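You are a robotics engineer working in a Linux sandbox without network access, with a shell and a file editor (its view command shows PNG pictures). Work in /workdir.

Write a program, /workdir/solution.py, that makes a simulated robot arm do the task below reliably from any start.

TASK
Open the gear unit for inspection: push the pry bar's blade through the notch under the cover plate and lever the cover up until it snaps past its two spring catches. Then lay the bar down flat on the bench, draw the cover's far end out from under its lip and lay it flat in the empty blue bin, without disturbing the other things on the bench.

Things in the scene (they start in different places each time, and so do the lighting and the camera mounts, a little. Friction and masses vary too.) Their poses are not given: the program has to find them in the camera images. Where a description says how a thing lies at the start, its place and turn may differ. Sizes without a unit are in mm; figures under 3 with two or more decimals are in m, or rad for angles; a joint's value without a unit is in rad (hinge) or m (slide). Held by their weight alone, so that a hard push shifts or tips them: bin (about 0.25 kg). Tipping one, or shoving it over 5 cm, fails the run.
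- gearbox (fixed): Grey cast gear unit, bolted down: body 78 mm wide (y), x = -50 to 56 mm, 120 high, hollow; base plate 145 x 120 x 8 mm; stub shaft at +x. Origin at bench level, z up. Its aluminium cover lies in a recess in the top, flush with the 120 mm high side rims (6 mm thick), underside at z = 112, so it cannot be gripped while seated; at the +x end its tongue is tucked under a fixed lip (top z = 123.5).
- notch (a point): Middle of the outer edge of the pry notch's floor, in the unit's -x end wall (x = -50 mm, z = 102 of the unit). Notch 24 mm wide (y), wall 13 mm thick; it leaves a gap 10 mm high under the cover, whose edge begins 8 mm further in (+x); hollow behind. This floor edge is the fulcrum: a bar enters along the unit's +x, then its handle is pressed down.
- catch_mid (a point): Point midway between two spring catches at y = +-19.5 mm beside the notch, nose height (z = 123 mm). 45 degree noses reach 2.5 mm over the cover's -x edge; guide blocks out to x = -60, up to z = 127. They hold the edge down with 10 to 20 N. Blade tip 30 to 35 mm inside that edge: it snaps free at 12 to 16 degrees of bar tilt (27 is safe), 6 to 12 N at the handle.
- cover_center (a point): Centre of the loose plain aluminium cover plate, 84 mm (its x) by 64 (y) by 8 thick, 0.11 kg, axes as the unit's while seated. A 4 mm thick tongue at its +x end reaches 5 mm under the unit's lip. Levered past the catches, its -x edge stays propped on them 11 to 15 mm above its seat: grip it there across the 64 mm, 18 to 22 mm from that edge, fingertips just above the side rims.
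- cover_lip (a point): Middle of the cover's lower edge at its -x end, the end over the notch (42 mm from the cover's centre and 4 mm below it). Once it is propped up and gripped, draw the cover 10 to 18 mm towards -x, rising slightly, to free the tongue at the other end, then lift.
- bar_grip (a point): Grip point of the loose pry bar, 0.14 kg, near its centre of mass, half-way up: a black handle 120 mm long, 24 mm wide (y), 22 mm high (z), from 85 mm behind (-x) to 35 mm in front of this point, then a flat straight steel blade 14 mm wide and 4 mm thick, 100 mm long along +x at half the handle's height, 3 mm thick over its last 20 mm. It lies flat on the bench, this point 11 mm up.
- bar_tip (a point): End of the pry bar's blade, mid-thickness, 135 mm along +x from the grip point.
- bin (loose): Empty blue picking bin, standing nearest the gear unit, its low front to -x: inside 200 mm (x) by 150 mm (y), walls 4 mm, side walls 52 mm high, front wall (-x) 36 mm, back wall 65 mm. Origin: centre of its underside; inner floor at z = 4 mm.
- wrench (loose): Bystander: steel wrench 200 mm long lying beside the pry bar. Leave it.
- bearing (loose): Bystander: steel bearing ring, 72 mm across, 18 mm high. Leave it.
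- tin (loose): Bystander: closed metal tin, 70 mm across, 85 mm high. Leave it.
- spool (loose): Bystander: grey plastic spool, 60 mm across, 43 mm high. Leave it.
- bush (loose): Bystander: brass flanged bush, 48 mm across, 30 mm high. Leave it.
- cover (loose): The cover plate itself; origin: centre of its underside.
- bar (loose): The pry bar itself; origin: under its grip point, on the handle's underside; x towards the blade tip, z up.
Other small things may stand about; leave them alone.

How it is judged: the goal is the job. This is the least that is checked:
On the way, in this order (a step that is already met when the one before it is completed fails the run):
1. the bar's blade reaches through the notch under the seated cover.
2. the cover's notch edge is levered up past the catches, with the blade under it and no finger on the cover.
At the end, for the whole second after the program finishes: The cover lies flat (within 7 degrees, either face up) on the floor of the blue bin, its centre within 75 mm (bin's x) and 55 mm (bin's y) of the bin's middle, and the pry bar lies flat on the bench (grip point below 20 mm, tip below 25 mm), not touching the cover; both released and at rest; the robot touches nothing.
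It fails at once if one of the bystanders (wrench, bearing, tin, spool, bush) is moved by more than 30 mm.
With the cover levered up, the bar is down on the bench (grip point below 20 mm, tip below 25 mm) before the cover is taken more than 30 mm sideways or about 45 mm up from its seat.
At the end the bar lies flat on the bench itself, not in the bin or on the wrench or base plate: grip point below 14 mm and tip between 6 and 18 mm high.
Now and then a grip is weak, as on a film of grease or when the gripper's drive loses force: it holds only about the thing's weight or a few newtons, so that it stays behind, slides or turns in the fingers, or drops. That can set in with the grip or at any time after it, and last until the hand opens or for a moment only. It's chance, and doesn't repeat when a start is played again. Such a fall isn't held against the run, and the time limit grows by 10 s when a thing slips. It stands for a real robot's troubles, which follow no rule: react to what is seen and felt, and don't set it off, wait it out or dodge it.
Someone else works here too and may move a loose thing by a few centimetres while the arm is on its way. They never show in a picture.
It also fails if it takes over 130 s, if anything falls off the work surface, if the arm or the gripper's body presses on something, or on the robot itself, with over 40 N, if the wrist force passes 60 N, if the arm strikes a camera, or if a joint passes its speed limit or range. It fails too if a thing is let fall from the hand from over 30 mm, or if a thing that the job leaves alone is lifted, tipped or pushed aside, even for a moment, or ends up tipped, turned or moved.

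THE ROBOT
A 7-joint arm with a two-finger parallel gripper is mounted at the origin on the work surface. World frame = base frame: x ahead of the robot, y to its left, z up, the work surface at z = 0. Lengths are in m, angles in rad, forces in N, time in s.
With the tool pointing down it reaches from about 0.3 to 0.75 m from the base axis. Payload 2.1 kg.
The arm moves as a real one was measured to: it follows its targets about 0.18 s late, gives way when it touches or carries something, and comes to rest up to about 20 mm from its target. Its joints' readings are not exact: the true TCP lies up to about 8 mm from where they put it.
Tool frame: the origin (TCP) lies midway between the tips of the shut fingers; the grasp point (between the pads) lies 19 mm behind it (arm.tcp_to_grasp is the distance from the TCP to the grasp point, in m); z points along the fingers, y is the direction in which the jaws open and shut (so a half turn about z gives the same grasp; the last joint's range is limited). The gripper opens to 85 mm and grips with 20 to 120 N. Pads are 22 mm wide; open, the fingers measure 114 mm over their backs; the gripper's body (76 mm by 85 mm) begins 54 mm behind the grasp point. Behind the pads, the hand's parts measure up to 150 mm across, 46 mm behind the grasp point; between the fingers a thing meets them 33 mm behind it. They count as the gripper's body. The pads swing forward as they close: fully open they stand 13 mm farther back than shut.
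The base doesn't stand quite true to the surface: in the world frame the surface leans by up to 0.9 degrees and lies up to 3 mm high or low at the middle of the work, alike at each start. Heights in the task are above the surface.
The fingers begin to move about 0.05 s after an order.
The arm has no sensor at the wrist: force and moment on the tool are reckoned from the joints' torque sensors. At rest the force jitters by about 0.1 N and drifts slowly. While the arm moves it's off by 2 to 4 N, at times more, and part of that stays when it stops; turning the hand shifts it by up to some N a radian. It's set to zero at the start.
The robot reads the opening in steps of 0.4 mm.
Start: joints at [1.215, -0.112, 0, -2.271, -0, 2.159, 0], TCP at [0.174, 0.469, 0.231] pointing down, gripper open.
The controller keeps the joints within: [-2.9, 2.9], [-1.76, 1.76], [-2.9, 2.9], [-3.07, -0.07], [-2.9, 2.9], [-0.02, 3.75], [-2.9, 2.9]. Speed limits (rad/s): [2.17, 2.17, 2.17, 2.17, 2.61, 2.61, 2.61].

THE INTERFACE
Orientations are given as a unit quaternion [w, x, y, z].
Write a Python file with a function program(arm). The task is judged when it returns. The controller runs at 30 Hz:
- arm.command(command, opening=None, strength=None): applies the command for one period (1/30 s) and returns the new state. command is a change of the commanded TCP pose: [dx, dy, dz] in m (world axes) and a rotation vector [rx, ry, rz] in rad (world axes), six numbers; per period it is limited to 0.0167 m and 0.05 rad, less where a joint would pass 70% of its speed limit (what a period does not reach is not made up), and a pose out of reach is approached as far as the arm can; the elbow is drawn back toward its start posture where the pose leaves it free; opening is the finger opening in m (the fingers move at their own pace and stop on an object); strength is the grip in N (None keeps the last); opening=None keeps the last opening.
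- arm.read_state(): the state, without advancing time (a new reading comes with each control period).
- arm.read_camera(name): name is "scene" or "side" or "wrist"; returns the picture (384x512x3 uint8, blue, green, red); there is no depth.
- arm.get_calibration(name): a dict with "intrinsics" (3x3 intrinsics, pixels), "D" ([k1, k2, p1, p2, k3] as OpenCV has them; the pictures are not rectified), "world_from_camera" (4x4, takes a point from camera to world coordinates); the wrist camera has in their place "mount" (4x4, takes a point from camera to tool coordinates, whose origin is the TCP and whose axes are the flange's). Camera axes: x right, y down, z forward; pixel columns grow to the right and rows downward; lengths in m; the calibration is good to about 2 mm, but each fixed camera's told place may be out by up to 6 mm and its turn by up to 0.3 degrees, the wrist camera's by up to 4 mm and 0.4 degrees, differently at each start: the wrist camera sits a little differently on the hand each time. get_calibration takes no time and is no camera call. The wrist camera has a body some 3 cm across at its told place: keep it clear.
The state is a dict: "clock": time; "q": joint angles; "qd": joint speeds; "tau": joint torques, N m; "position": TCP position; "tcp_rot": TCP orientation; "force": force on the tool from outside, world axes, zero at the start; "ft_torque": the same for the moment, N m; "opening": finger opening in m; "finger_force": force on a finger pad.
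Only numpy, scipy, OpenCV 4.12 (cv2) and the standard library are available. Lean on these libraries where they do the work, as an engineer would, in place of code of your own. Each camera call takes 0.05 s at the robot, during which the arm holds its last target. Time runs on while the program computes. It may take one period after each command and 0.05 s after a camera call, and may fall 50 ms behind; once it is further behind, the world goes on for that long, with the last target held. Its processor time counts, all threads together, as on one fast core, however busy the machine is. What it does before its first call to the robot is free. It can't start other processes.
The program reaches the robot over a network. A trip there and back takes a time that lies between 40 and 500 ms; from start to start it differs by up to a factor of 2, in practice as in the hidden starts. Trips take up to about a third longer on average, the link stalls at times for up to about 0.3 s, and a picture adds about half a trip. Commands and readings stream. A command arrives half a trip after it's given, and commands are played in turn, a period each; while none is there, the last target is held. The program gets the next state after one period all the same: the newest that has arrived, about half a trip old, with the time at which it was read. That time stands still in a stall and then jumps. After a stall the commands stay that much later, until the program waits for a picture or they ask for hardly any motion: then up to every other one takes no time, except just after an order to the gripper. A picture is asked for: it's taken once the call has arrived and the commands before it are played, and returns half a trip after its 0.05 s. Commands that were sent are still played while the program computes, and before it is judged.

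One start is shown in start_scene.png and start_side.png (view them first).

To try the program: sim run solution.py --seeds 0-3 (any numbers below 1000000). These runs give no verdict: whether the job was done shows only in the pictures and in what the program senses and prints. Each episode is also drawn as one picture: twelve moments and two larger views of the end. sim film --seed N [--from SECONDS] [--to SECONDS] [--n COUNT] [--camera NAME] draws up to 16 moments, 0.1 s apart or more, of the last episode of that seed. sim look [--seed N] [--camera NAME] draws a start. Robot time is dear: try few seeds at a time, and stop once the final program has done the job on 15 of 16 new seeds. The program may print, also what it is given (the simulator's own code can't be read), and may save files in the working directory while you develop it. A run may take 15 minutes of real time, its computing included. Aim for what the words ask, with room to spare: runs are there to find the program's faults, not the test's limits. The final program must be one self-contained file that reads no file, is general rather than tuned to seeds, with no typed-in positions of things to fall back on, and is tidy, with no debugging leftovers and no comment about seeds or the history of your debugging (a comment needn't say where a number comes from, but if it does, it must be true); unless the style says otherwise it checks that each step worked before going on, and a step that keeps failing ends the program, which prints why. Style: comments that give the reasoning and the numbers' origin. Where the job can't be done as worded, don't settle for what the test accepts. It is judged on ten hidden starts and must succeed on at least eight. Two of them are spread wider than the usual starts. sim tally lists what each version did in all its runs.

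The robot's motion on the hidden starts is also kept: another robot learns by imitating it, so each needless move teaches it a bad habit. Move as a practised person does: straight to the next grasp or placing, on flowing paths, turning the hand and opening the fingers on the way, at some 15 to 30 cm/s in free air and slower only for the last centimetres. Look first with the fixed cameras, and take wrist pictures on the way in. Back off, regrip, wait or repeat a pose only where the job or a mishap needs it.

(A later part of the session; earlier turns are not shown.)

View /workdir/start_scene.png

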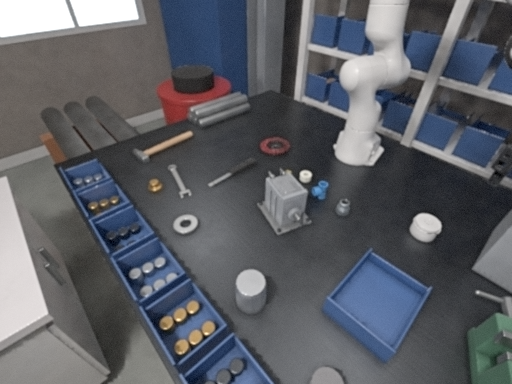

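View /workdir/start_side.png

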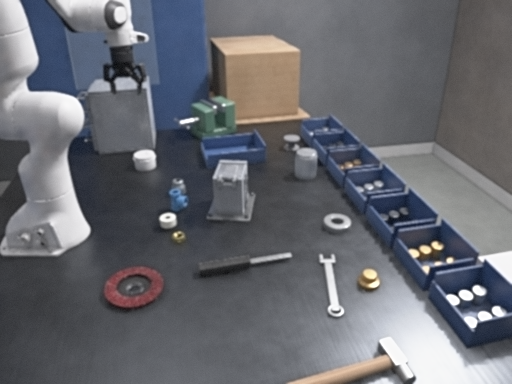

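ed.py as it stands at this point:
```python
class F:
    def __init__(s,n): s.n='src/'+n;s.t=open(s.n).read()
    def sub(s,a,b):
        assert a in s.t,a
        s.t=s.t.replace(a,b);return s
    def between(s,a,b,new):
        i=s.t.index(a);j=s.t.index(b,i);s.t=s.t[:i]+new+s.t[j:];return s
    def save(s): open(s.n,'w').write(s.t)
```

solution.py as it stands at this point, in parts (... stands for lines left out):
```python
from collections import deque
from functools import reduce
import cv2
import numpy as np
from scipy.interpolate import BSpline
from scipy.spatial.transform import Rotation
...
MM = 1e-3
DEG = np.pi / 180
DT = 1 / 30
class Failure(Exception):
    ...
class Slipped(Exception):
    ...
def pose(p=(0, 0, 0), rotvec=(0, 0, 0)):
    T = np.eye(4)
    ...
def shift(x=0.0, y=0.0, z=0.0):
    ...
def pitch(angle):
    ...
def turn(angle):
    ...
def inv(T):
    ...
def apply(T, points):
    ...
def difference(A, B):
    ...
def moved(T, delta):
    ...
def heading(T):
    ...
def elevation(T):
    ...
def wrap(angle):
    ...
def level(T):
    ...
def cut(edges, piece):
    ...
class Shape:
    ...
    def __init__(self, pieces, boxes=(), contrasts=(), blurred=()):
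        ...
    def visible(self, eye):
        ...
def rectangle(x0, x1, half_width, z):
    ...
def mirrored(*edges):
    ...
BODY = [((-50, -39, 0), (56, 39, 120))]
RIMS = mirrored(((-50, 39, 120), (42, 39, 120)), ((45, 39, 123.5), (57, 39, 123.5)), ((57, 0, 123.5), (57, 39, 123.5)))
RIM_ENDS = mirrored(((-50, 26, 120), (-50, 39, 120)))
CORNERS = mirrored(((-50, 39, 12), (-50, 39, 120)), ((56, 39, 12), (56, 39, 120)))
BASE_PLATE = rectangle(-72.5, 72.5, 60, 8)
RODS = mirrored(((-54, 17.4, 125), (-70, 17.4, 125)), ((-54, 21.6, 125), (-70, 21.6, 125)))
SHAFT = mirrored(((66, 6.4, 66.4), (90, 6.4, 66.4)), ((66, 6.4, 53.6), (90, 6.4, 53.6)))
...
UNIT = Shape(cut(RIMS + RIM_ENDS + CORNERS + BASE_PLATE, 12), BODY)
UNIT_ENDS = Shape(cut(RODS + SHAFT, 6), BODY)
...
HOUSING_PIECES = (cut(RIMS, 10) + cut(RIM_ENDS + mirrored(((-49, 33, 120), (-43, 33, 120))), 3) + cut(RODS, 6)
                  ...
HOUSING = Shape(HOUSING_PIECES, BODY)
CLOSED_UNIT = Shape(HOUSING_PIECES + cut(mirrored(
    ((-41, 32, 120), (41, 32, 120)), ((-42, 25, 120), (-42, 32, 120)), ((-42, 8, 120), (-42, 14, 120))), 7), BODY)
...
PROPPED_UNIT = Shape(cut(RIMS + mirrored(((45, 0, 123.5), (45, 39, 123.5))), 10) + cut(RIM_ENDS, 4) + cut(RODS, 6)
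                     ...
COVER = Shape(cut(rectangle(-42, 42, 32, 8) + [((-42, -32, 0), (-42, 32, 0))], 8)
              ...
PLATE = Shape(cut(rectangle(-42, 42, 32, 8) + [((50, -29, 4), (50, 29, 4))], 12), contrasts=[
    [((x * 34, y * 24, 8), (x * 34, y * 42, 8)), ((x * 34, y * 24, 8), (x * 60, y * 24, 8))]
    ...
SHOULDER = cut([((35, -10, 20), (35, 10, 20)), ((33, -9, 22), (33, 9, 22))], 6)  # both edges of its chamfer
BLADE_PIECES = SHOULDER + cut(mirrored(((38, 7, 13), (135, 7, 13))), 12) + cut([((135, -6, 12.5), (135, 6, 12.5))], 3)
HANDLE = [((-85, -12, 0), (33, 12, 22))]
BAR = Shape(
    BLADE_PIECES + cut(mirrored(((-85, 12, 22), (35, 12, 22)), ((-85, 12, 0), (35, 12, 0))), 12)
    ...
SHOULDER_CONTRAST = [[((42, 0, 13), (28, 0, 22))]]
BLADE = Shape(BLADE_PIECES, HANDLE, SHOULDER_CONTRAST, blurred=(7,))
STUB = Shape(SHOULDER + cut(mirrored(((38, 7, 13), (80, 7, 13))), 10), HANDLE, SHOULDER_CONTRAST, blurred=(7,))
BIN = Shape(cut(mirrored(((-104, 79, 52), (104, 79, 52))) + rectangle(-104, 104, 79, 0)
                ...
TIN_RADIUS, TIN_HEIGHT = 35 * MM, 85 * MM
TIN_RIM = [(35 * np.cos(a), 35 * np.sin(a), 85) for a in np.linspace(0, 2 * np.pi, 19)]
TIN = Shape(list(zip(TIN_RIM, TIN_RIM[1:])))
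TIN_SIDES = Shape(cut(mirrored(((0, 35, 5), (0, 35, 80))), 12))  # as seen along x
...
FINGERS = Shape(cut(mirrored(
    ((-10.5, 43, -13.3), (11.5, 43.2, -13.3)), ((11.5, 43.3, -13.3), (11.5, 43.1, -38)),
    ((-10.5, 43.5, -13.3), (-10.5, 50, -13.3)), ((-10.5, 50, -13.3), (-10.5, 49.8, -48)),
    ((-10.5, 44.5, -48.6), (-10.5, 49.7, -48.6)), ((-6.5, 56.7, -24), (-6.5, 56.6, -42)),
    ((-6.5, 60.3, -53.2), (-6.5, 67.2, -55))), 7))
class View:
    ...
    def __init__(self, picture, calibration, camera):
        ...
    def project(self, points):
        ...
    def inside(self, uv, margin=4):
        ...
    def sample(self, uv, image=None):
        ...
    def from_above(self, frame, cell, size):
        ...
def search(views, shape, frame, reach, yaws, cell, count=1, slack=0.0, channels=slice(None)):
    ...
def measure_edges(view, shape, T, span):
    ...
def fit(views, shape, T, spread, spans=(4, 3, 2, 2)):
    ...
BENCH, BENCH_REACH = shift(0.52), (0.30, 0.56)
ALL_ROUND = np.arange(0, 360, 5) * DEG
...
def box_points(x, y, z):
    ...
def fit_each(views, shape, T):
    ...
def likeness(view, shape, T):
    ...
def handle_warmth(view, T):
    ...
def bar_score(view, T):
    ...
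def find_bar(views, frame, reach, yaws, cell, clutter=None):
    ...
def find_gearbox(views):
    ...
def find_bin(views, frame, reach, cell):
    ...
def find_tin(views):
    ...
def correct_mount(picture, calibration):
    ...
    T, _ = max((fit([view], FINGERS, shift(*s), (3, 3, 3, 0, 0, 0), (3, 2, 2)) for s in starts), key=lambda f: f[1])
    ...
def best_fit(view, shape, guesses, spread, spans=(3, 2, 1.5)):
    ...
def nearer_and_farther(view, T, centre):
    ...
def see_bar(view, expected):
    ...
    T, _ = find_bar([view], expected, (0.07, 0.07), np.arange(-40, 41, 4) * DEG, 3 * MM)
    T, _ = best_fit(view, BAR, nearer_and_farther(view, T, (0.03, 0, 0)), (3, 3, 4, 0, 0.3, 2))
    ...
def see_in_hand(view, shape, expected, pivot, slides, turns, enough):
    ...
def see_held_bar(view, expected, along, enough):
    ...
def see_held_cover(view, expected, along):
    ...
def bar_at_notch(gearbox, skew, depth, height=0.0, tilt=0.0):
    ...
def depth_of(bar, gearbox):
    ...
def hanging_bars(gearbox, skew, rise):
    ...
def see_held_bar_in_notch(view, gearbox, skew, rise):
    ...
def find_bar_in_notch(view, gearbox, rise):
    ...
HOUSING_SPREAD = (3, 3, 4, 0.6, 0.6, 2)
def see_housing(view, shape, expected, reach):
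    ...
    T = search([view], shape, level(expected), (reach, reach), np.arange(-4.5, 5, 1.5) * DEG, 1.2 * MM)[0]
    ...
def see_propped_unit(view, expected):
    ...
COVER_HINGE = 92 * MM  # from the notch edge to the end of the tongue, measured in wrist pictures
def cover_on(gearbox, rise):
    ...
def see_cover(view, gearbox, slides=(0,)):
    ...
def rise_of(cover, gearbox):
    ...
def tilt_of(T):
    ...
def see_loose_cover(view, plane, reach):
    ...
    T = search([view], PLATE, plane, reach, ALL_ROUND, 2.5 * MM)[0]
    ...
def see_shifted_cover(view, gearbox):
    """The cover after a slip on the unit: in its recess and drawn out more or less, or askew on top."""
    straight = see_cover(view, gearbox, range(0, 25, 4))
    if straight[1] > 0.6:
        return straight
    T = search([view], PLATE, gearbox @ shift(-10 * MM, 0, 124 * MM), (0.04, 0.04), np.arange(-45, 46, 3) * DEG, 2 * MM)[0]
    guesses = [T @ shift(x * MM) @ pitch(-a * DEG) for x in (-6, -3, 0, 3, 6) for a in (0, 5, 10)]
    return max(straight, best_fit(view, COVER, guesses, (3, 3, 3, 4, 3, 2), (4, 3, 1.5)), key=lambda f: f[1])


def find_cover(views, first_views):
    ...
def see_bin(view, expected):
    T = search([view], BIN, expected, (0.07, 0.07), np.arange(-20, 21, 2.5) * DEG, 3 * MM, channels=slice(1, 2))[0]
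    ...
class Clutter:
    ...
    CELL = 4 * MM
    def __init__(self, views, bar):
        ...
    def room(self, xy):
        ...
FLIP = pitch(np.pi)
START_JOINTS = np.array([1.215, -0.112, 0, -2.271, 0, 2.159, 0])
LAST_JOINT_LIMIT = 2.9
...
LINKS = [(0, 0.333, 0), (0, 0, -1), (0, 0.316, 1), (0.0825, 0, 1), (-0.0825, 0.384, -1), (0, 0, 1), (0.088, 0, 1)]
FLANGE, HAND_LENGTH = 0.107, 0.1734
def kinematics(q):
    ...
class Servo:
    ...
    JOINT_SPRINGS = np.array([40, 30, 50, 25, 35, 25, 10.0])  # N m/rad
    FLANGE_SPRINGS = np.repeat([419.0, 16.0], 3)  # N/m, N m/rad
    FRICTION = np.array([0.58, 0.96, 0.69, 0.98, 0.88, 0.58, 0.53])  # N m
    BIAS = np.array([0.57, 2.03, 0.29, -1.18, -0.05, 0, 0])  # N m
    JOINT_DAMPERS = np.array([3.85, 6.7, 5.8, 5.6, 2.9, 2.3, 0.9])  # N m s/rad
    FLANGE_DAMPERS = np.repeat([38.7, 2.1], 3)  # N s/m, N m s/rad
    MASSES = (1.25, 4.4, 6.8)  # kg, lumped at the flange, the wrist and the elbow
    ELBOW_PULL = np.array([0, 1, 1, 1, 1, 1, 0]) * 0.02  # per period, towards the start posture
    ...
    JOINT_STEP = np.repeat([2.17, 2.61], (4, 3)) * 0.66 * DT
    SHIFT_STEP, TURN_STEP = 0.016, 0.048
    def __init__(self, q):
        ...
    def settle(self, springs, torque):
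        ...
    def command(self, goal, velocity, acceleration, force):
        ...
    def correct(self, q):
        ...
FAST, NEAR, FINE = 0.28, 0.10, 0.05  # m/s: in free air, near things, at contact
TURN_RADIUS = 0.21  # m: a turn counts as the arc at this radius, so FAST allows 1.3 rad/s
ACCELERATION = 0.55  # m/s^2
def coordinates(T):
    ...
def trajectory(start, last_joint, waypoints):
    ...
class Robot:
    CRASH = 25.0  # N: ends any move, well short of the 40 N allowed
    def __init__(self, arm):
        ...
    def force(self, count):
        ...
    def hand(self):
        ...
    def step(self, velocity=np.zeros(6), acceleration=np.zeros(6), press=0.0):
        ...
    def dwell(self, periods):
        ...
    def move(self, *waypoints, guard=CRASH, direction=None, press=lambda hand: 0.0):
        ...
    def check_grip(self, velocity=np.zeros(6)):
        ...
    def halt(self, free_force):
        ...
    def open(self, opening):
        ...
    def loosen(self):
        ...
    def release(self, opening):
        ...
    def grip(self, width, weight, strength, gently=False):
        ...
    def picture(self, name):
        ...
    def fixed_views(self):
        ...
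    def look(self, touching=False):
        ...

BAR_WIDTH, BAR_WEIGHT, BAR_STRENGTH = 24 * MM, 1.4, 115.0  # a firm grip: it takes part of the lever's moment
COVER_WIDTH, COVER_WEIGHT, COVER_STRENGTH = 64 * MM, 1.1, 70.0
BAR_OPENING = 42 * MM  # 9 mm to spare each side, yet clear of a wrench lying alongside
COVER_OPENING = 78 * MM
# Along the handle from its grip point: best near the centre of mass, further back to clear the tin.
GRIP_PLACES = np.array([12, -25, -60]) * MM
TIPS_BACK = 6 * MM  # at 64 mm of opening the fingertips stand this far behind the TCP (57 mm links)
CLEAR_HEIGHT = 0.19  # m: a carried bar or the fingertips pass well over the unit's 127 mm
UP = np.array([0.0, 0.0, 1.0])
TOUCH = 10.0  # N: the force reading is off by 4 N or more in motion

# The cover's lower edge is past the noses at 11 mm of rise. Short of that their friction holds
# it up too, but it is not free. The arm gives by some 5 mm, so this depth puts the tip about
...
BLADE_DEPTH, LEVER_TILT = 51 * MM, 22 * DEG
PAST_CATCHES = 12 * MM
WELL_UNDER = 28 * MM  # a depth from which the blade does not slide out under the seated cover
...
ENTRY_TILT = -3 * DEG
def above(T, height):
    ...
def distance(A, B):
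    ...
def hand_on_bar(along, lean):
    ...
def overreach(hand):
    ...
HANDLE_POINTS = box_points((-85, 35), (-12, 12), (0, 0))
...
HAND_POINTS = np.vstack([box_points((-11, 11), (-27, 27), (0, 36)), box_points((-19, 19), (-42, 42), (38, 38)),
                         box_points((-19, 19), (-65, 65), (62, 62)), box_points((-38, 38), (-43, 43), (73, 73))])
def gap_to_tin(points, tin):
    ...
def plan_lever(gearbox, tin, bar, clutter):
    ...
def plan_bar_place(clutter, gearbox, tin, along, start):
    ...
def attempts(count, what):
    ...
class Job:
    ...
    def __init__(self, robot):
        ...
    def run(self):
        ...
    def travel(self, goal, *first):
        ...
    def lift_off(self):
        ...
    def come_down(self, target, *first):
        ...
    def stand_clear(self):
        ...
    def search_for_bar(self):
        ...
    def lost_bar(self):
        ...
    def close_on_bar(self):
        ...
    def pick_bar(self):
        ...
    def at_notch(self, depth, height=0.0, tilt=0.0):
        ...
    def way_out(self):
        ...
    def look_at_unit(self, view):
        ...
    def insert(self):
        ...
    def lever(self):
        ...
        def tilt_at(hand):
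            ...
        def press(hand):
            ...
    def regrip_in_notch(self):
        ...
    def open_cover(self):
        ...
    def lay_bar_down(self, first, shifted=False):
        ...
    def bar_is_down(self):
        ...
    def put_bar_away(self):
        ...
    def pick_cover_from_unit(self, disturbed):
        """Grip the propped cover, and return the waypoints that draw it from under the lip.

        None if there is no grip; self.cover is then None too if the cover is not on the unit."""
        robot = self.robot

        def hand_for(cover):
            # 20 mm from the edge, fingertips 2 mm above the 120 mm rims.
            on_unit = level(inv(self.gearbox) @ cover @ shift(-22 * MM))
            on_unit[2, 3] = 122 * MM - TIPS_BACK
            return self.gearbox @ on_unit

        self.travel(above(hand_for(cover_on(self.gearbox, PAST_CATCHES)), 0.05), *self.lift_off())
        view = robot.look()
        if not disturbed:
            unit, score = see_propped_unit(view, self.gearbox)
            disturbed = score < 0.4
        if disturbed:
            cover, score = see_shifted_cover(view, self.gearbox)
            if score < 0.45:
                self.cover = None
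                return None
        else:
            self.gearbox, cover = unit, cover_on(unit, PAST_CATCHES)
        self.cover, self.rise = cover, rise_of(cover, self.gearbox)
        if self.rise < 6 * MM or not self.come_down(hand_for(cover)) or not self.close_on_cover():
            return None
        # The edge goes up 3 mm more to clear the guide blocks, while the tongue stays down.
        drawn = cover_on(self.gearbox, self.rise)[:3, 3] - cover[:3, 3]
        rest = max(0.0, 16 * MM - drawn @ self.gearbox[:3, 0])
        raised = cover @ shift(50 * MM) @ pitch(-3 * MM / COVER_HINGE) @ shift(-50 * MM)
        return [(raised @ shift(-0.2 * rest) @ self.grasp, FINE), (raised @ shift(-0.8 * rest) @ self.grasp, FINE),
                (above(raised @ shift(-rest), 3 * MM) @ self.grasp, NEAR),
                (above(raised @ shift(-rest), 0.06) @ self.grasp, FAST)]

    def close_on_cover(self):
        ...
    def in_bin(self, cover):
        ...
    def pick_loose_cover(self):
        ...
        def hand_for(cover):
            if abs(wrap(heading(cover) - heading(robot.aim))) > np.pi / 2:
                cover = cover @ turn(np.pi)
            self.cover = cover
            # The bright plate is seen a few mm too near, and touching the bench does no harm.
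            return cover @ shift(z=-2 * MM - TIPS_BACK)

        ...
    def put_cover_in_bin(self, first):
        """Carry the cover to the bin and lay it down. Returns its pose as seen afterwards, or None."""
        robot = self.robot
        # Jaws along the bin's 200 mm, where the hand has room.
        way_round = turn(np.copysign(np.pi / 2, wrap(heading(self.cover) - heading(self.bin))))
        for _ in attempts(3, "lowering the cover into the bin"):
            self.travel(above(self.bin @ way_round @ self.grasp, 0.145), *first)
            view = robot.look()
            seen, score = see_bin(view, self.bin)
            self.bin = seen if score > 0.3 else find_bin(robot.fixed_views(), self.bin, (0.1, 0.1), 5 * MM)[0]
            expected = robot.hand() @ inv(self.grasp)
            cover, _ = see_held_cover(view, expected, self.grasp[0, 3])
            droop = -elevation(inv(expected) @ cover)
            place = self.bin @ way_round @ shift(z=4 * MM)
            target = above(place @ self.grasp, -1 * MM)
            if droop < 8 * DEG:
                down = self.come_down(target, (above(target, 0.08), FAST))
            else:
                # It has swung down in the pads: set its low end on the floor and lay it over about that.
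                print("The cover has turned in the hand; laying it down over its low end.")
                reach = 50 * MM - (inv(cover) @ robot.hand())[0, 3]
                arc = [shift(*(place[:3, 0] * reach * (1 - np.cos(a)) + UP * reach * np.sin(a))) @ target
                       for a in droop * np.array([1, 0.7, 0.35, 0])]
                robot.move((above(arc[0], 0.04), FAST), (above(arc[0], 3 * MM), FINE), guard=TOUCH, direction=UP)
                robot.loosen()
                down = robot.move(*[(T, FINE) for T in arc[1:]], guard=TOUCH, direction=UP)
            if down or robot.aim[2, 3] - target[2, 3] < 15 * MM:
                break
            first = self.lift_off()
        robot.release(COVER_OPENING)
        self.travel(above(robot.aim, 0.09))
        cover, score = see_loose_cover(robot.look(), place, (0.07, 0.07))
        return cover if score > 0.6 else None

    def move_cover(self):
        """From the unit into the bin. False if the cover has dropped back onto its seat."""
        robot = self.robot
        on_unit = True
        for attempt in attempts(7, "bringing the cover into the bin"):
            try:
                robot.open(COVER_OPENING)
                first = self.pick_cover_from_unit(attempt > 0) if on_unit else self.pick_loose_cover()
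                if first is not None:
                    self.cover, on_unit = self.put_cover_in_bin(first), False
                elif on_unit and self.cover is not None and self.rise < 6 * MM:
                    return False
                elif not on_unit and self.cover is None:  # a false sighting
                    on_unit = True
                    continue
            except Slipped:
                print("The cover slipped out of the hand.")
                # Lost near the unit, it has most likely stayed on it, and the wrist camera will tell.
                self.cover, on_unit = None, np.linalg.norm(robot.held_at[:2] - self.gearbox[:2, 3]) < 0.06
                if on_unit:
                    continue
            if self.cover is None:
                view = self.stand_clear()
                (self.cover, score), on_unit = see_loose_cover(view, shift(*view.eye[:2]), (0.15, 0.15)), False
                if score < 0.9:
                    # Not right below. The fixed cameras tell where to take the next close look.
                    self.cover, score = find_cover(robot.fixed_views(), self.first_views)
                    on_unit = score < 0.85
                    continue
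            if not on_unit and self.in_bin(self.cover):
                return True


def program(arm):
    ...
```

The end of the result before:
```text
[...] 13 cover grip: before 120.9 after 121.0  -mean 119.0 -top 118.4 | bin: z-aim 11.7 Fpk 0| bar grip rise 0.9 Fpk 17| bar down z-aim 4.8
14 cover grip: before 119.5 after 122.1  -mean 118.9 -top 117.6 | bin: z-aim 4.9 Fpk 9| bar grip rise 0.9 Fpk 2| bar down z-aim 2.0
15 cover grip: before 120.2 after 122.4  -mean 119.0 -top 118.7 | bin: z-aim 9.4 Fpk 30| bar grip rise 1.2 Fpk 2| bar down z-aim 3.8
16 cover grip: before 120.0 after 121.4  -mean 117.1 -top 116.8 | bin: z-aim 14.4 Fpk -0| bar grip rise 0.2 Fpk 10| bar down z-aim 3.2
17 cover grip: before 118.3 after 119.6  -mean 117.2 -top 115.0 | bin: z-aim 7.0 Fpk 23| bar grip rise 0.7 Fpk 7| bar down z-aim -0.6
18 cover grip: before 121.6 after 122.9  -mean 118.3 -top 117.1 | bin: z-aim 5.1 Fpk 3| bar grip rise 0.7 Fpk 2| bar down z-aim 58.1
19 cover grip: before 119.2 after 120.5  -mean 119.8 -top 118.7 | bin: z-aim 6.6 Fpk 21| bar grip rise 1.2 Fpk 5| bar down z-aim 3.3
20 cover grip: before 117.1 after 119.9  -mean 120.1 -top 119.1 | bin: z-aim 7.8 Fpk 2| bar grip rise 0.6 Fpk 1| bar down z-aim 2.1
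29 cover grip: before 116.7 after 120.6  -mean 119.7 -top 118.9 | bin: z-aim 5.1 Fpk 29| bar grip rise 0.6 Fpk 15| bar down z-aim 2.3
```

```bash
cd /workdir; cat > e1.py <<'E'
from ed import F
f=F('c_find.py')
f.sub('''    if straight[1] > 0.6:
        return straight
''','')
f.sub("    straight = see_cover(view, gearbox, range(0, 25, 4))\n","    straight = see_cover(view, gearbox, range(0, 25, 6))\n")
f.save()
f=F('e_job.py')
f.sub("TIPS_BACK = 6 * MM  # at 64 mm of opening the fingertips stand this far behind the TCP (57 mm links)","TIPS_BACK = 2 * MM  # of the fingertips from the TCP when on the cover, measured by touching the unit's rims")
f.sub("if self.rise < 6 * MM or not self.come_down(hand_for(cover))","if not self.come_down(hand_for(cover))")
f.sub("            # The bright plate is seen a few mm too near, and touching the bench does no harm.\n","            # The plate is only 8 mm thick, and touching the bench does no harm.\n")
f.sub("            target = above(place @ self.grasp, -1 * MM)\n","            target = above(place @ self.grasp, 2 * MM)  # in recorded runs it touched 3 to 6 mm early\n")
f.sub("                elif on_unit and self.cover is not None and self.rise < 6 * MM:\n","                elif on_unit and self.cover is not None and self.rise < PAST_CATCHES / 2:\n")
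f.save()
f=F('a_head.py')
f.t='''"""Open the gear unit: lever its cover up with the pry bar, lay the bar down, put the cover in the bin.

Things are found by fitting their edges to pictures: first in the two fixed cameras, then from
close by in the wrist camera, whose errors the hand shares. The arm is steered through a model
of its own springs and friction, so that each move arrives without being corrected. Each step
is checked by sight or by feel, and is done again after a slip.

Lengths are in m and angles in rad, unless a comment says otherwise."""

'''+f.t
f.save()
E
python3 e1.py; cat src/[a-e]_*.py > solution.py; awk 'length>120{print FILENAME": "FNR": "length}' src/[a-e]_*.py; python3 -m pyflakes solution.py 2>&1 | head; python3 - <<'E'
import re,ast
s=open('/workdir/solution.py').read();t=ast.parse(s)
names={n.name for n in ast.walk(t) if isinstance(n,(ast.FunctionDef,ast.ClassDef))}|{n.id for n in ast.walk(t) if isinstance(n,ast.Name)}|{n.attr for n in ast.walk(t) if isinstance(n,ast.Attribute) and isinstance(n.ctx,ast.Store)}
print([n for n in names if len(re.findall(r'\b'+n+r'\b',s))<2])
E
sed -n '/^class Job/,$p' src/e_job.py
```

```text
src/c_find.py: 238: 123
src/d_robot.py: 82: 123
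src/e_job.py: 74: 122
src/e_job.py: 193: 125
src/e_job.py: 279: 125
src/e_job.py: 327: 126
['reversed', 'bool']
class Job:
    """The steps, and what is known so far of where things are.

    The scores that decide whether a thing was really seen are set between those of true and of
    false matches in recorded pictures."""

    def __init__(self, robot):
        self.robot = robot
        robot.mount = correct_mount(robot.picture("wrist"), robot.calibration["wrist"])
        for _ in attempts(3, "finding the gear unit, the bar and the bin"):
            self.first_views = views = robot.fixed_views()
            self.gearbox, gearbox_score = find_gearbox(views)
            self.bar, self.bar_seen = find_bar(views, BENCH, BENCH_REACH, ALL_ROUND, 4 * MM)
            self.bin, bin_score = find_bin(views, BENCH, BENCH_REACH, 7 * MM)
            if gearbox_score > 0.35 and self.bar_seen > 0.55 and bin_score > 0.25:
                break
        self.tin = find_tin(views)
        self.clutter = Clutter(views, self.bar)
        self.along, self.lean, self.skew, gap = plan_lever(self.gearbox, self.tin, self.bar, self.clutter)
        if gap < 2 * MM:
            raise Failure("the tin stands where the handle must go down, and it may not be moved")
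        self.rise = 0.0  # of the cover's notch edge
        self.hanging = False  # the blade is in the notch
        self.last_view = None  # the picture after the last stroke of the lever
        self.bar_home = None  # where the bar was first picked up
        self.grasp = None  # the hand in the frame of the thing it holds
        self.cover = None  # its pose once it has been seen away from its hinge

    def run(self):
        for _ in attempts(2, "keeping the cover propped up"):
            self.open_cover()
            self.put_bar_away()
            if self.move_cover():
                return

    def travel(self, goal, *first):
        """To `goal`, by the waypoints `first` and then over everything on the bench."""
        a = (first[-1][0] if first else self.robot.aim)[:3, 3]
        b = goal[:3, 3]
        vias = []
        if np.linalg.norm((b - a)[:2]) > 0.08:
            if a[2] < CLEAR_HEIGHT - 0.03:
                vias.append((*a[:2], CLEAR_HEIGHT + 0.01))
            middle = (a + b)[:2] / 2
            if np.linalg.norm(middle) < 0.36:  # bow outwards round the robot's base
                vias.append((*(middle * 0.42 / np.linalg.norm(middle)), CLEAR_HEIGHT + 0.02))
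            if b[2] < CLEAR_HEIGHT - 0.06:
                vias.append((*b[:2], CLEAR_HEIGHT))
        if not self.robot.move(*first, *[(via, FAST) for via in vias], (goal, FAST), guard=2 * TOUCH):
            raise Failure("the arm ran into something on its way")

    def lift_off(self):
        """The first waypoint of a move from among things: straight up."""
        return [(above(self.robot.aim, 0.04), FAST)] if self.robot.aim[2, 3] < CLEAR_HEIGHT - 0.04 else []

    def come_down(self, target, *first):
        """Onto `target` from straight above, slowly at the end. False if something is in the way."""
        return self.robot.move(*first, (above(target, 0.03), 0.16), (above(target, 0.012), NEAR), (target, FINE),
                               guard=TOUCH, direction=UP)

    def stand_clear(self):
        """Raise the empty hand and open it wide, for a view of what lies below."""
        robot = self.robot
        robot.open(0.085)
        self.travel(above(level(robot.aim), max(0.0, CLEAR_HEIGHT + 0.02 - robot.aim[2, 3])), *self.lift_off())
        return robot.look()

    # ------------------------------------------------------------ the bar

    def search_for_bar(self):
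        """After a mishap it rests in the notch or lies on the bench, most likely right below."""
        for attempt in attempts(2, "finding the bar again"):
            if attempt > 0:
                self.travel(level(self.gearbox) @ shift(-0.22, 0, CLEAR_HEIGHT + 0.02))
            view = self.stand_clear()
            found = [(*find_bar([view], shift(*view.eye[:2]), (0.2, 0.2), ALL_ROUND, 3 * MM, self.clutter), False)]
            if found[0][1] < 1.1 and distance(self.robot.aim, self.gearbox) < 0.4:
                found.append((*find_bar_in_notch(view, self.gearbox, self.rise), True))
            self.bar, self.bar_seen, self.hanging = max(found, key=lambda f: f[1])
            if self.bar_seen > 0.9:
                return
            self.bar, self.bar_seen = find_bar(self.robot.fixed_views(), BENCH, BENCH_REACH, ALL_ROUND, 4 * MM, self.clutter)
            self.hanging = False
            if self.bar_seen > 0.72:
                return

    def lost_bar(self):
        print("The bar slipped out of the hand.")
        # If it merely stayed behind, the wrist camera finds it on the way back down.
        if self.hanging or np.linalg.norm(self.robot.held_at - self.bar[:3, 3]) > 0.09:
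            self.search_for_bar()

    def close_on_bar(self):
        robot = self.robot
        if not robot.grip(BAR_WIDTH, BAR_WEIGHT, BAR_STRENGTH):
            robot.release(BAR_OPENING)
            return False
        # The pads centre and square the handle; its place along them and its pitch remain.
        x, _, z, _, nose_down, _ = coordinates(inv(self.bar) @ robot.hand())
        self.grasp = shift(x, 0, z) @ pitch(-nose_down)
        return True

    def pick_bar(self):
        robot = self.robot
        for _ in attempts(4, "picking up the bar"):
            lean = min(self.lean, 42 * DEG - elevation(self.bar))
            grasp = hand_on_bar(self.along, lean)
            robot.open(BAR_OPENING)
            # 75 mm back along the fingers from the usual grip, the camera has both of the bar's ends in view.
            look = self.bar @ hand_on_bar(GRIP_PLACES[0], lean) @ shift(z=0.075)
            self.travel(look, *(self.lift_off() if distance(look, robot.aim) > 0.1 else []))
            view = robot.look()
            if self.hanging:
                self.look_at_unit(view)
                bar, score = find_bar_in_notch(view, self.gearbox, self.rise)
            else:
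                bar, score = see_bar(view, self.bar)
            if score < 0.7 or score + self.bar_seen < 1.7:  # the wrench reaches 0.8 in a view, the bar 1.0
                self.search_for_bar()
                continue
            self.bar, self.bar_seen = bar, score
            if self.bar_home is None:
                self.bar_home = level(bar)
            if self.come_down(bar @ grasp) and self.close_on_bar():
                return

    def at_notch(self, depth, height=0.0, tilt=0.0):
        return bar_at_notch(self.gearbox, self.skew, depth, height, tilt) @ self.grasp

    def way_out(self):
        """Waypoints that level the bar and draw it back out of the notch."""
        bar = inv(self.gearbox) @ self.robot.aim @ inv(self.grasp)
        depth, tilt = depth_of(bar, np.eye(4)), elevation(bar)
        return [(self.at_notch(0.8 * depth, 2 * MM, 0.4 * tilt), NEAR), (self.at_notch(0, 5 * MM), 0.15),
                (self.at_notch(-40 * MM, 8 * MM), FAST)]

    def look_at_unit(self, view):
        self.gearbox, _ = see_housing(view, HOUSING, self.gearbox, 15 * MM)
        self.rise = max(0.0, rise_of(see_cover(view, self.gearbox)[0], self.gearbox))

    def insert(self):
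        """Bring the blade into the notch. False if the bar has shifted too far in the hand for that."""
        robot = self.robot
        first, trim = self.lift_off(), 0.0
        for attempt in attempts(4, "getting the blade into the notch"):
            # The camera's view ends 16 degrees ahead of the fingers' direction. With the blade 25 mm
            # above the catches, it should see the unit's top up to its middle. After a miss the tip
            # matters more, and stays back, where it shows against the dark wall.
            camera = self.grasp @ FLIP @ robot.mount
            ahead = camera[0, 3] + (camera[2, 3] + 23 * MM) * np.tan(elevation(self.grasp) + 16 * DEG)
            self.travel(self.at_notch(max(0.0, 180 * MM - ahead) - 22 * MM * (attempt > 0), 50 * MM), *first)
            view, first = robot.look(), []
            expected = robot.hand() @ inv(self.grasp)
            bar, score = see_held_bar(view, expected, self.grasp[0, 3], 0.92 if attempt == 0 else np.inf)
            self.grasp = inv(bar) @ robot.hand()
            turned = abs(elevation(inv(expected) @ bar))
            if score < 0.85 or turned > 5 * DEG or self.grasp[0, 3] > 24 * MM:
                return False
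            if turned > 1.2 * DEG:
                trim = 0.0
            gearbox, score = see_housing(view, HOUSING if self.rise > 2 * MM else CLOSED_UNIT, self.gearbox, 25 * MM)
            if score < 0.35:
                continue
            self.gearbox = gearbox
            # The notch is open from above for its first 8 mm. Gliding down through that stretch
            # clears first the floor's edge and then the cover's by some 5 mm. (depth, height, speed)
            path = [(-5, 34, 0.15), (-4, 13, NEAR), (4, 1, FINE), (14, 1, FINE), (BLADE_DEPTH / MM, 2.5, NEAR)]
            if robot.move(*[(self.at_notch(d * MM, h * MM + trim, ENTRY_TILT), speed) for d, h, speed in path], guard=TOUCH):
                self.hanging = True
                return True
            print("The blade met an edge at the notch; trying again.")
            # Tip or step stop at the wall (depth 0 or 20 mm) if too low, at the cover (8 or 28 mm) if too high.
            stop = depth_of(robot.aim @ inv(self.grasp), self.gearbox)
            trim += 3.5 * MM if stop < 5 * MM or 15 * MM < stop < 25 * MM else -3.5 * MM
            first = [(robot.aim @ inv(self.grasp) @ shift(-max(stop, 0) - 10 * MM) @ self.grasp, NEAR)]

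    def lever(self):
        """Press the handle down and see how far the cover rose. True if it is past the catches."""
        robot = self.robot

        def tilt_at(hand):
            return elevation(inv(self.gearbox) @ hand @ inv(self.grasp))

        def press(hand):
            # Bear down with some 0.8 N m about the fulcrum from the blade's touch to the snap;
            # else the pads would have to twist the whole moment.
            return np.interp(tilt_at(hand) / DEG, (2, 9, 14, 20), (0, 0.8, 0.8, 0.1)) / (0.085 - self.along)

        for tilt in (LEVER_TILT, LEVER_TILT + 2.5 * DEG):
            stroke = np.linspace(tilt_at(robot.aim), tilt, 4)[1:]
            robot.move(*[(self.at_notch(BLADE_DEPTH, 0, t), 0.08) for t in stroke], press=press)
            self.last_view = view = robot.look(touching=True)
            housing, _ = see_housing(view, HOUSING, self.gearbox, 8 * MM)
            cover, cover_score = see_cover(view, housing)
            # A bar that swivels in the pads holds the hand back; one that slides shows at its shoulder.
            expected = robot.hand() @ inv(self.grasp)
            bar, score = best_fit(view, STUB, [expected], (2, 1.5, 1, 0.3, 0.4, 1))
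            firm = (robot.hand()[2, 3] - robot.aim[2, 3] < 5 * MM and score > 0.8 and distance(bar, expected) < 2.5 * MM
                    and robot.state["finger_force"] > BAR_STRENGTH / 2)
            if cover_score > 0.3:
                self.rise = max(0.0, rise_of(cover, housing))
            else:
                # Held far back, the cover is out of view. A firmly held bar that went all the way down
                # has raised it; if not, gripping the cover fails and tells so.
                self.rise = PAST_CATCHES if firm else 0.0
            if self.rise >= PAST_CATCHES or not firm:
                break
        return self.rise >= PAST_CATCHES

    def regrip_in_notch(self):
        """Renew a grip that gave way. A blade well under the held-down cover carries the bar meanwhile."""
        robot = self.robot
        housing, housing_score = see_housing(self.last_view, HOUSING, self.gearbox, 8 * MM)
        _, cover_score = see_cover(self.last_view, housing)
        bar, score = see_held_bar_in_notch(self.last_view, housing, self.skew, self.rise)
        if min(housing_score, cover_score) < 0.4 or self.rise > 8 * MM or score < 0.85 or depth_of(bar, housing) < WELL_UNDER:
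            return False
        print("The bar gave way in the hand; taking a new grip.")
        self.bar = bar
        robot.release(BAR_OPENING)
        if not (robot.move((bar @ hand_on_bar(self.along, self.lean), NEAR), guard=TOUCH) and self.close_on_bar()):
            raise Slipped
        return True

    def open_cover(self):
        robot = self.robot
        for _ in attempts(7, "levering the cover past the catches"):
            try:
                if not robot.held:
                    self.pick_bar()
                    if self.hanging and self.rise >= PAST_CATCHES:
                        return
                    if self.hanging and depth_of(self.bar, self.gearbox) < WELL_UNDER:
                        robot.move(*self.way_out())
                        self.hanging = False
                if not self.hanging and not self.insert():
                    print("The bar has shifted in the hand; setting it down for a new grip.")
                    self.lay_bar_down([(shift(*-0.08 * self.gearbox[:3, 0]) @ robot.aim, FAST)], shifted=True)
                elif self.lever() or (self.regrip_in_notch() and self.lever()):
                    return
                else:
                    print("The cover did not come up; setting the bar down for a new grip.")
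                    self.lay_bar_down(self.way_out(), shifted=True)
            except Slipped:
                self.lost_bar()

    def lay_bar_down(self, first, shifted=False):
        """Leave by the waypoints `first` and set the bar on the bench. True if it is then seen lying flat."""
        robot = self.robot
        if shifted:
            self.grasp = hand_on_bar(self.along, self.lean)
        start = first[-1][0] @ inv(self.grasp)
        place = plan_bar_place(self.clutter, self.gearbox, self.tin, self.grasp[0, 3], start)
        if place is None:  # the bench is full behind the notch: back where it came from, over the top
            place = self.bar_home
            first = first + [(above(first[-1][0], 0.07), FAST), (above(place @ self.grasp, CLEAR_HEIGHT), FAST)]
        place = above(place, self.bar_home[2, 3] - place[2, 3])
        target = above(place @ self.grasp, -2 * MM)  # 2 mm of spring make sure that it touches
        if not self.come_down(target, *first, (above(target, 0.11), FAST)):
            if robot.aim[2, 3] - target[2, 3] > 8 * MM:
                # One end came down first, so the bar has turned in the pads: let it swivel back.
                robot.loosen()
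                if not robot.move((target, FINE), guard=2 * TOUCH) and robot.aim[2, 3] - target[2, 3] > 20 * MM:
                    raise Failure("the bar cannot be brought down to the bench")
        self.bar, self.hanging = place, False
        robot.release(BAR_OPENING)
        self.bar, self.bar_seen = see_bar(robot.look(touching=True), place)
        return self.bar_is_down()

    def bar_is_down(self):
        """Whether it was seen flat on the bench, with nothing under its handle (the blade overhangs low things)."""
        handle = apply(self.bar, HANDLE_POINTS * [1, 0.5, 1])[:, :2]
        return self.bar_seen > 0.75 and not self.hanging and self.clutter.room(handle).min() > 0

    def put_bar_away(self):
        robot = self.robot
        for _ in attempts(4, "laying the bar down"):
            try:
                if not robot.held:
                    self.pick_bar()
                if self.lay_bar_down(self.way_out() if self.hanging else [(above(robot.aim, 0.14), FAST)]):
                    return
            except Slipped:
                print("The bar slipped out of the hand.")
            self.search_for_bar()
            if self.bar_is_down():
                return

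    # ------------------------------------------------------------ the cover

    def pick_cover_from_unit(self, disturbed):
        """Grip the propped cover, and return the waypoints that draw it from under the lip.

        None if there is no grip; self.cover is then None too if the cover is not on the unit."""
        robot = self.robot

        def hand_for(cover):
            # 20 mm from the edge, fingertips 2 mm above the 120 mm rims.
            on_unit = level(inv(self.gearbox) @ cover @ shift(-22 * MM))
            on_unit[2, 3] = 122 * MM - TIPS_BACK
            return self.gearbox @ on_unit

        self.travel(above(hand_for(cover_on(self.gearbox, PAST_CATCHES)), 0.05), *self.lift_off())
        view = robot.look()
        if not disturbed:
            unit, score = see_propped_unit(view, self.gearbox)
            disturbed = score < 0.4
        if disturbed:
            cover, score = see_shifted_cover(view, self.gearbox)
            if score < 0.45:
                self.cover = None
                return None
        else:
            self.gearbox, cover = unit, cover_on(unit, PAST_CATCHES)
        self.cover, self.rise = cover, rise_of(cover, self.gearbox)
        if not self.come_down(hand_for(cover)) or not self.close_on_cover():
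            return None
        # The edge goes up 3 mm more to clear the guide blocks, while the tongue stays down.
        drawn = cover_on(self.gearbox, self.rise)[:3, 3] - cover[:3, 3]
        rest = max(0.0, 16 * MM - drawn @ self.gearbox[:3, 0])
        raised = cover @ shift(50 * MM) @ pitch(-3 * MM / COVER_HINGE) @ shift(-50 * MM)
        return [(raised @ shift(-0.2 * rest) @ self.grasp, FINE), (raised @ shift(-0.8 * rest) @ self.grasp, FINE),
                (above(raised @ shift(-rest), 3 * MM) @ self.grasp, NEAR),
                (above(raised @ shift(-rest), 0.06) @ self.grasp, FAST)]

    def close_on_cover(self):
        robot = self.robot
        if not robot.grip(COVER_WIDTH, COVER_WEIGHT, COVER_STRENGTH, gently=True):
            robot.release(COVER_OPENING)
            return False
        x, _, z, _, nose_down, _ = coordinates(inv(self.cover) @ robot.hand())
        self.grasp = shift(x, 0, z) @ pitch(-nose_down)
        return True

    def in_bin(self, cover):
        x, y, z = (inv(self.bin) @ cover)[:3, 3]
        return abs(x) < 70 * MM and abs(y) < 48 * MM and z < 20 * MM and tilt_of(cover) < 5 * DEG

    def pick_loose_cover(self):
        """Grip a dropped cover at its middle. Returns the first waypoints of carrying it, or None."""
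        robot = self.robot

        def hand_for(cover):
            if abs(wrap(heading(cover) - heading(robot.aim))) > np.pi / 2:
                cover = cover @ turn(np.pi)
            self.cover = cover
            # The plate is only 8 mm thick, and touching the bench does no harm.
            return cover @ shift(z=-2 * MM - TIPS_BACK)

        self.travel(above(level(hand_for(self.cover)), 0.1), *self.lift_off())
        cover, score = see_loose_cover(robot.look(), level(self.cover), (0.04, 0.04))
        if score < 0.6:
            self.cover = None
            return None
        target = hand_for(cover)
        if self.in_bin(cover) or not self.come_down(target, (above(target, 0.06), FAST)) or not self.close_on_cover():
            return None
        return self.lift_off()

    def put_cover_in_bin(self, first):
        """Carry the cover to the bin and lay it down. Returns its pose as seen afterwards, or None."""
        robot = self.robot
        # Jaws along the bin's 200 mm, where the hand has room.
        way_round = turn(np.copysign(np.pi / 2, wrap(heading(self.cover) - heading(self.bin))))
        for _ in attempts(3, "lowering the cover into the bin"):
            self.travel(above(self.bin @ way_round @ self.grasp, 0.145), *first)
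            view = robot.look()
            seen, score = see_bin(view, self.bin)
            self.bin = seen if score > 0.3 else find_bin(robot.fixed_views(), self.bin, (0.1, 0.1), 5 * MM)[0]
            expected = robot.hand() @ inv(self.grasp)
            cover, _ = see_held_cover(view, expected, self.grasp[0, 3])
            droop = -elevation(inv(expected) @ cover)
            place = self.bin @ way_round @ shift(z=4 * MM)
            target = above(place @ self.grasp, 2 * MM)  # in recorded runs it touched 3 to 6 mm early
            if droop < 8 * DEG:
                down = self.come_down(target, (above(target, 0.08), FAST))
            else:
                # It has swung down in the pads: set its low end on the floor and lay it over about that.
                print("The cover has turned in the hand; laying it down over its low end.")
                reach = 50 * MM - (inv(cover) @ robot.hand())[0, 3]
                arc = [shift(*(place[:3, 0] * reach * (1 - np.cos(a)) + UP * reach * np.sin(a))) @ target
                       for a in droop * np.array([1, 0.7, 0.35, 0])]
                robot.move((above(arc[0], 0.04), FAST), (above(arc[0], 3 * MM), FINE), guard=TOUCH, direction=UP)
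                robot.loosen()
                down = robot.move(*[(T, FINE) for T in arc[1:]], guard=TOUCH, direction=UP)
            if down or robot.aim[2, 3] - target[2, 3] < 15 * MM:
                break
            first = self.lift_off()
        robot.release(COVER_OPENING)
        self.travel(above(robot.aim, 0.09))
        cover, score = see_loose_cover(robot.look(), place, (0.07, 0.07))
        return cover if score > 0.6 else None

    def move_cover(self):
        """From the unit into the bin. False if the cover has dropped back onto its seat."""
        robot = self.robot
        on_unit = True
        for attempt in attempts(7, "bringing the cover into the bin"):
            try:
                robot.open(COVER_OPENING)
                first = self.pick_cover_from_unit(attempt > 0) if on_unit else self.pick_loose_cover()
                if first is not None:
                    self.cover, on_unit = self.put_cover_in_bin(first), False
                elif on_unit and self.cover is not None and self.rise < PAST_CATCHES / 2:
                    return False
                elif not on_unit and self.cover is None:  # a false sighting
                    on_unit = True
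                    continue
            except Slipped:
                print("The cover slipped out of the hand.")
                # Lost near the unit, it has most likely stayed on it, and the wrist camera will tell.
                self.cover, on_unit = None, np.linalg.norm(robot.held_at[:2] - self.gearbox[:2, 3]) < 0.06
                if on_unit:
                    continue
            if self.cover is None:
                view = self.stand_clear()
                (self.cover, score), on_unit = see_loose_cover(view, shift(*view.eye[:2]), (0.15, 0.15)), False
                if score < 0.9:
                    # Not right below. The fixed cameras tell where to take the next close look.
                    self.cover, score = find_cover(robot.fixed_views(), self.first_views)
                    on_unit = score < 0.85
                    continue
            if not on_unit and self.in_bin(self.cover):
                return True


def program(arm):
    try:
        Job(Robot(arm)).run()
    except Failure as why:
        print(f"Stopped: {why}.")
    else:
        print("Done: the cover is in the bin and the bar on the bench.")
```

```bash
cd /workdir; cat > t11.py <<'E'
import numpy as np
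exec(open('solution.py').read())
class C:
    def room(s,xy): return np.ones(max(len(xy),1))
r=np.random.default_rng(0)
for name,gx,yw in (('usual',(.44,.68),(69,111)),('wide',(.40,.72),(60,120))):
    n=bad=sk=0;st=[]
    while n<250:
        g=shift(r.uniform(*gx),r.uniform(.02,.27))@turn(r.uniform(*yw)*DEG);tin=np.array([r.uniform(.71,.77),r.uniform(-.02,.24)])
        if np.linalg.norm(g[:2,3]-tin)<.135: continue
        n+=1;a,l,s,gap=plan_lever(g,tin,shift(.5,-.25)@turn(1.5),C())
        bad+=gap<.002;sk+=abs(s)>0 or a<0;st.append(overreach(bar_at_notch(g,s,BLADE_DEPTH,tilt=LEVER_TILT)@hand_on_bar(a,l)))
        if gap<.006: print('  ',np.round(apply(inv(g),[*tin,0])*1e3),round(a*1e3),round(s/DEG),round(gap*1e3))
    print(name,n,bad,sk,np.round(np.sort(st)[-5:]*1e3))
E
python3 t11.py
```

```text
   [-143.    6.    0.] -60 -21 -13
usual 250 1 5 [0. 0. 0. 0. 0.]
wide 250 0 10 [0. 0. 0. 0. 0.]
```

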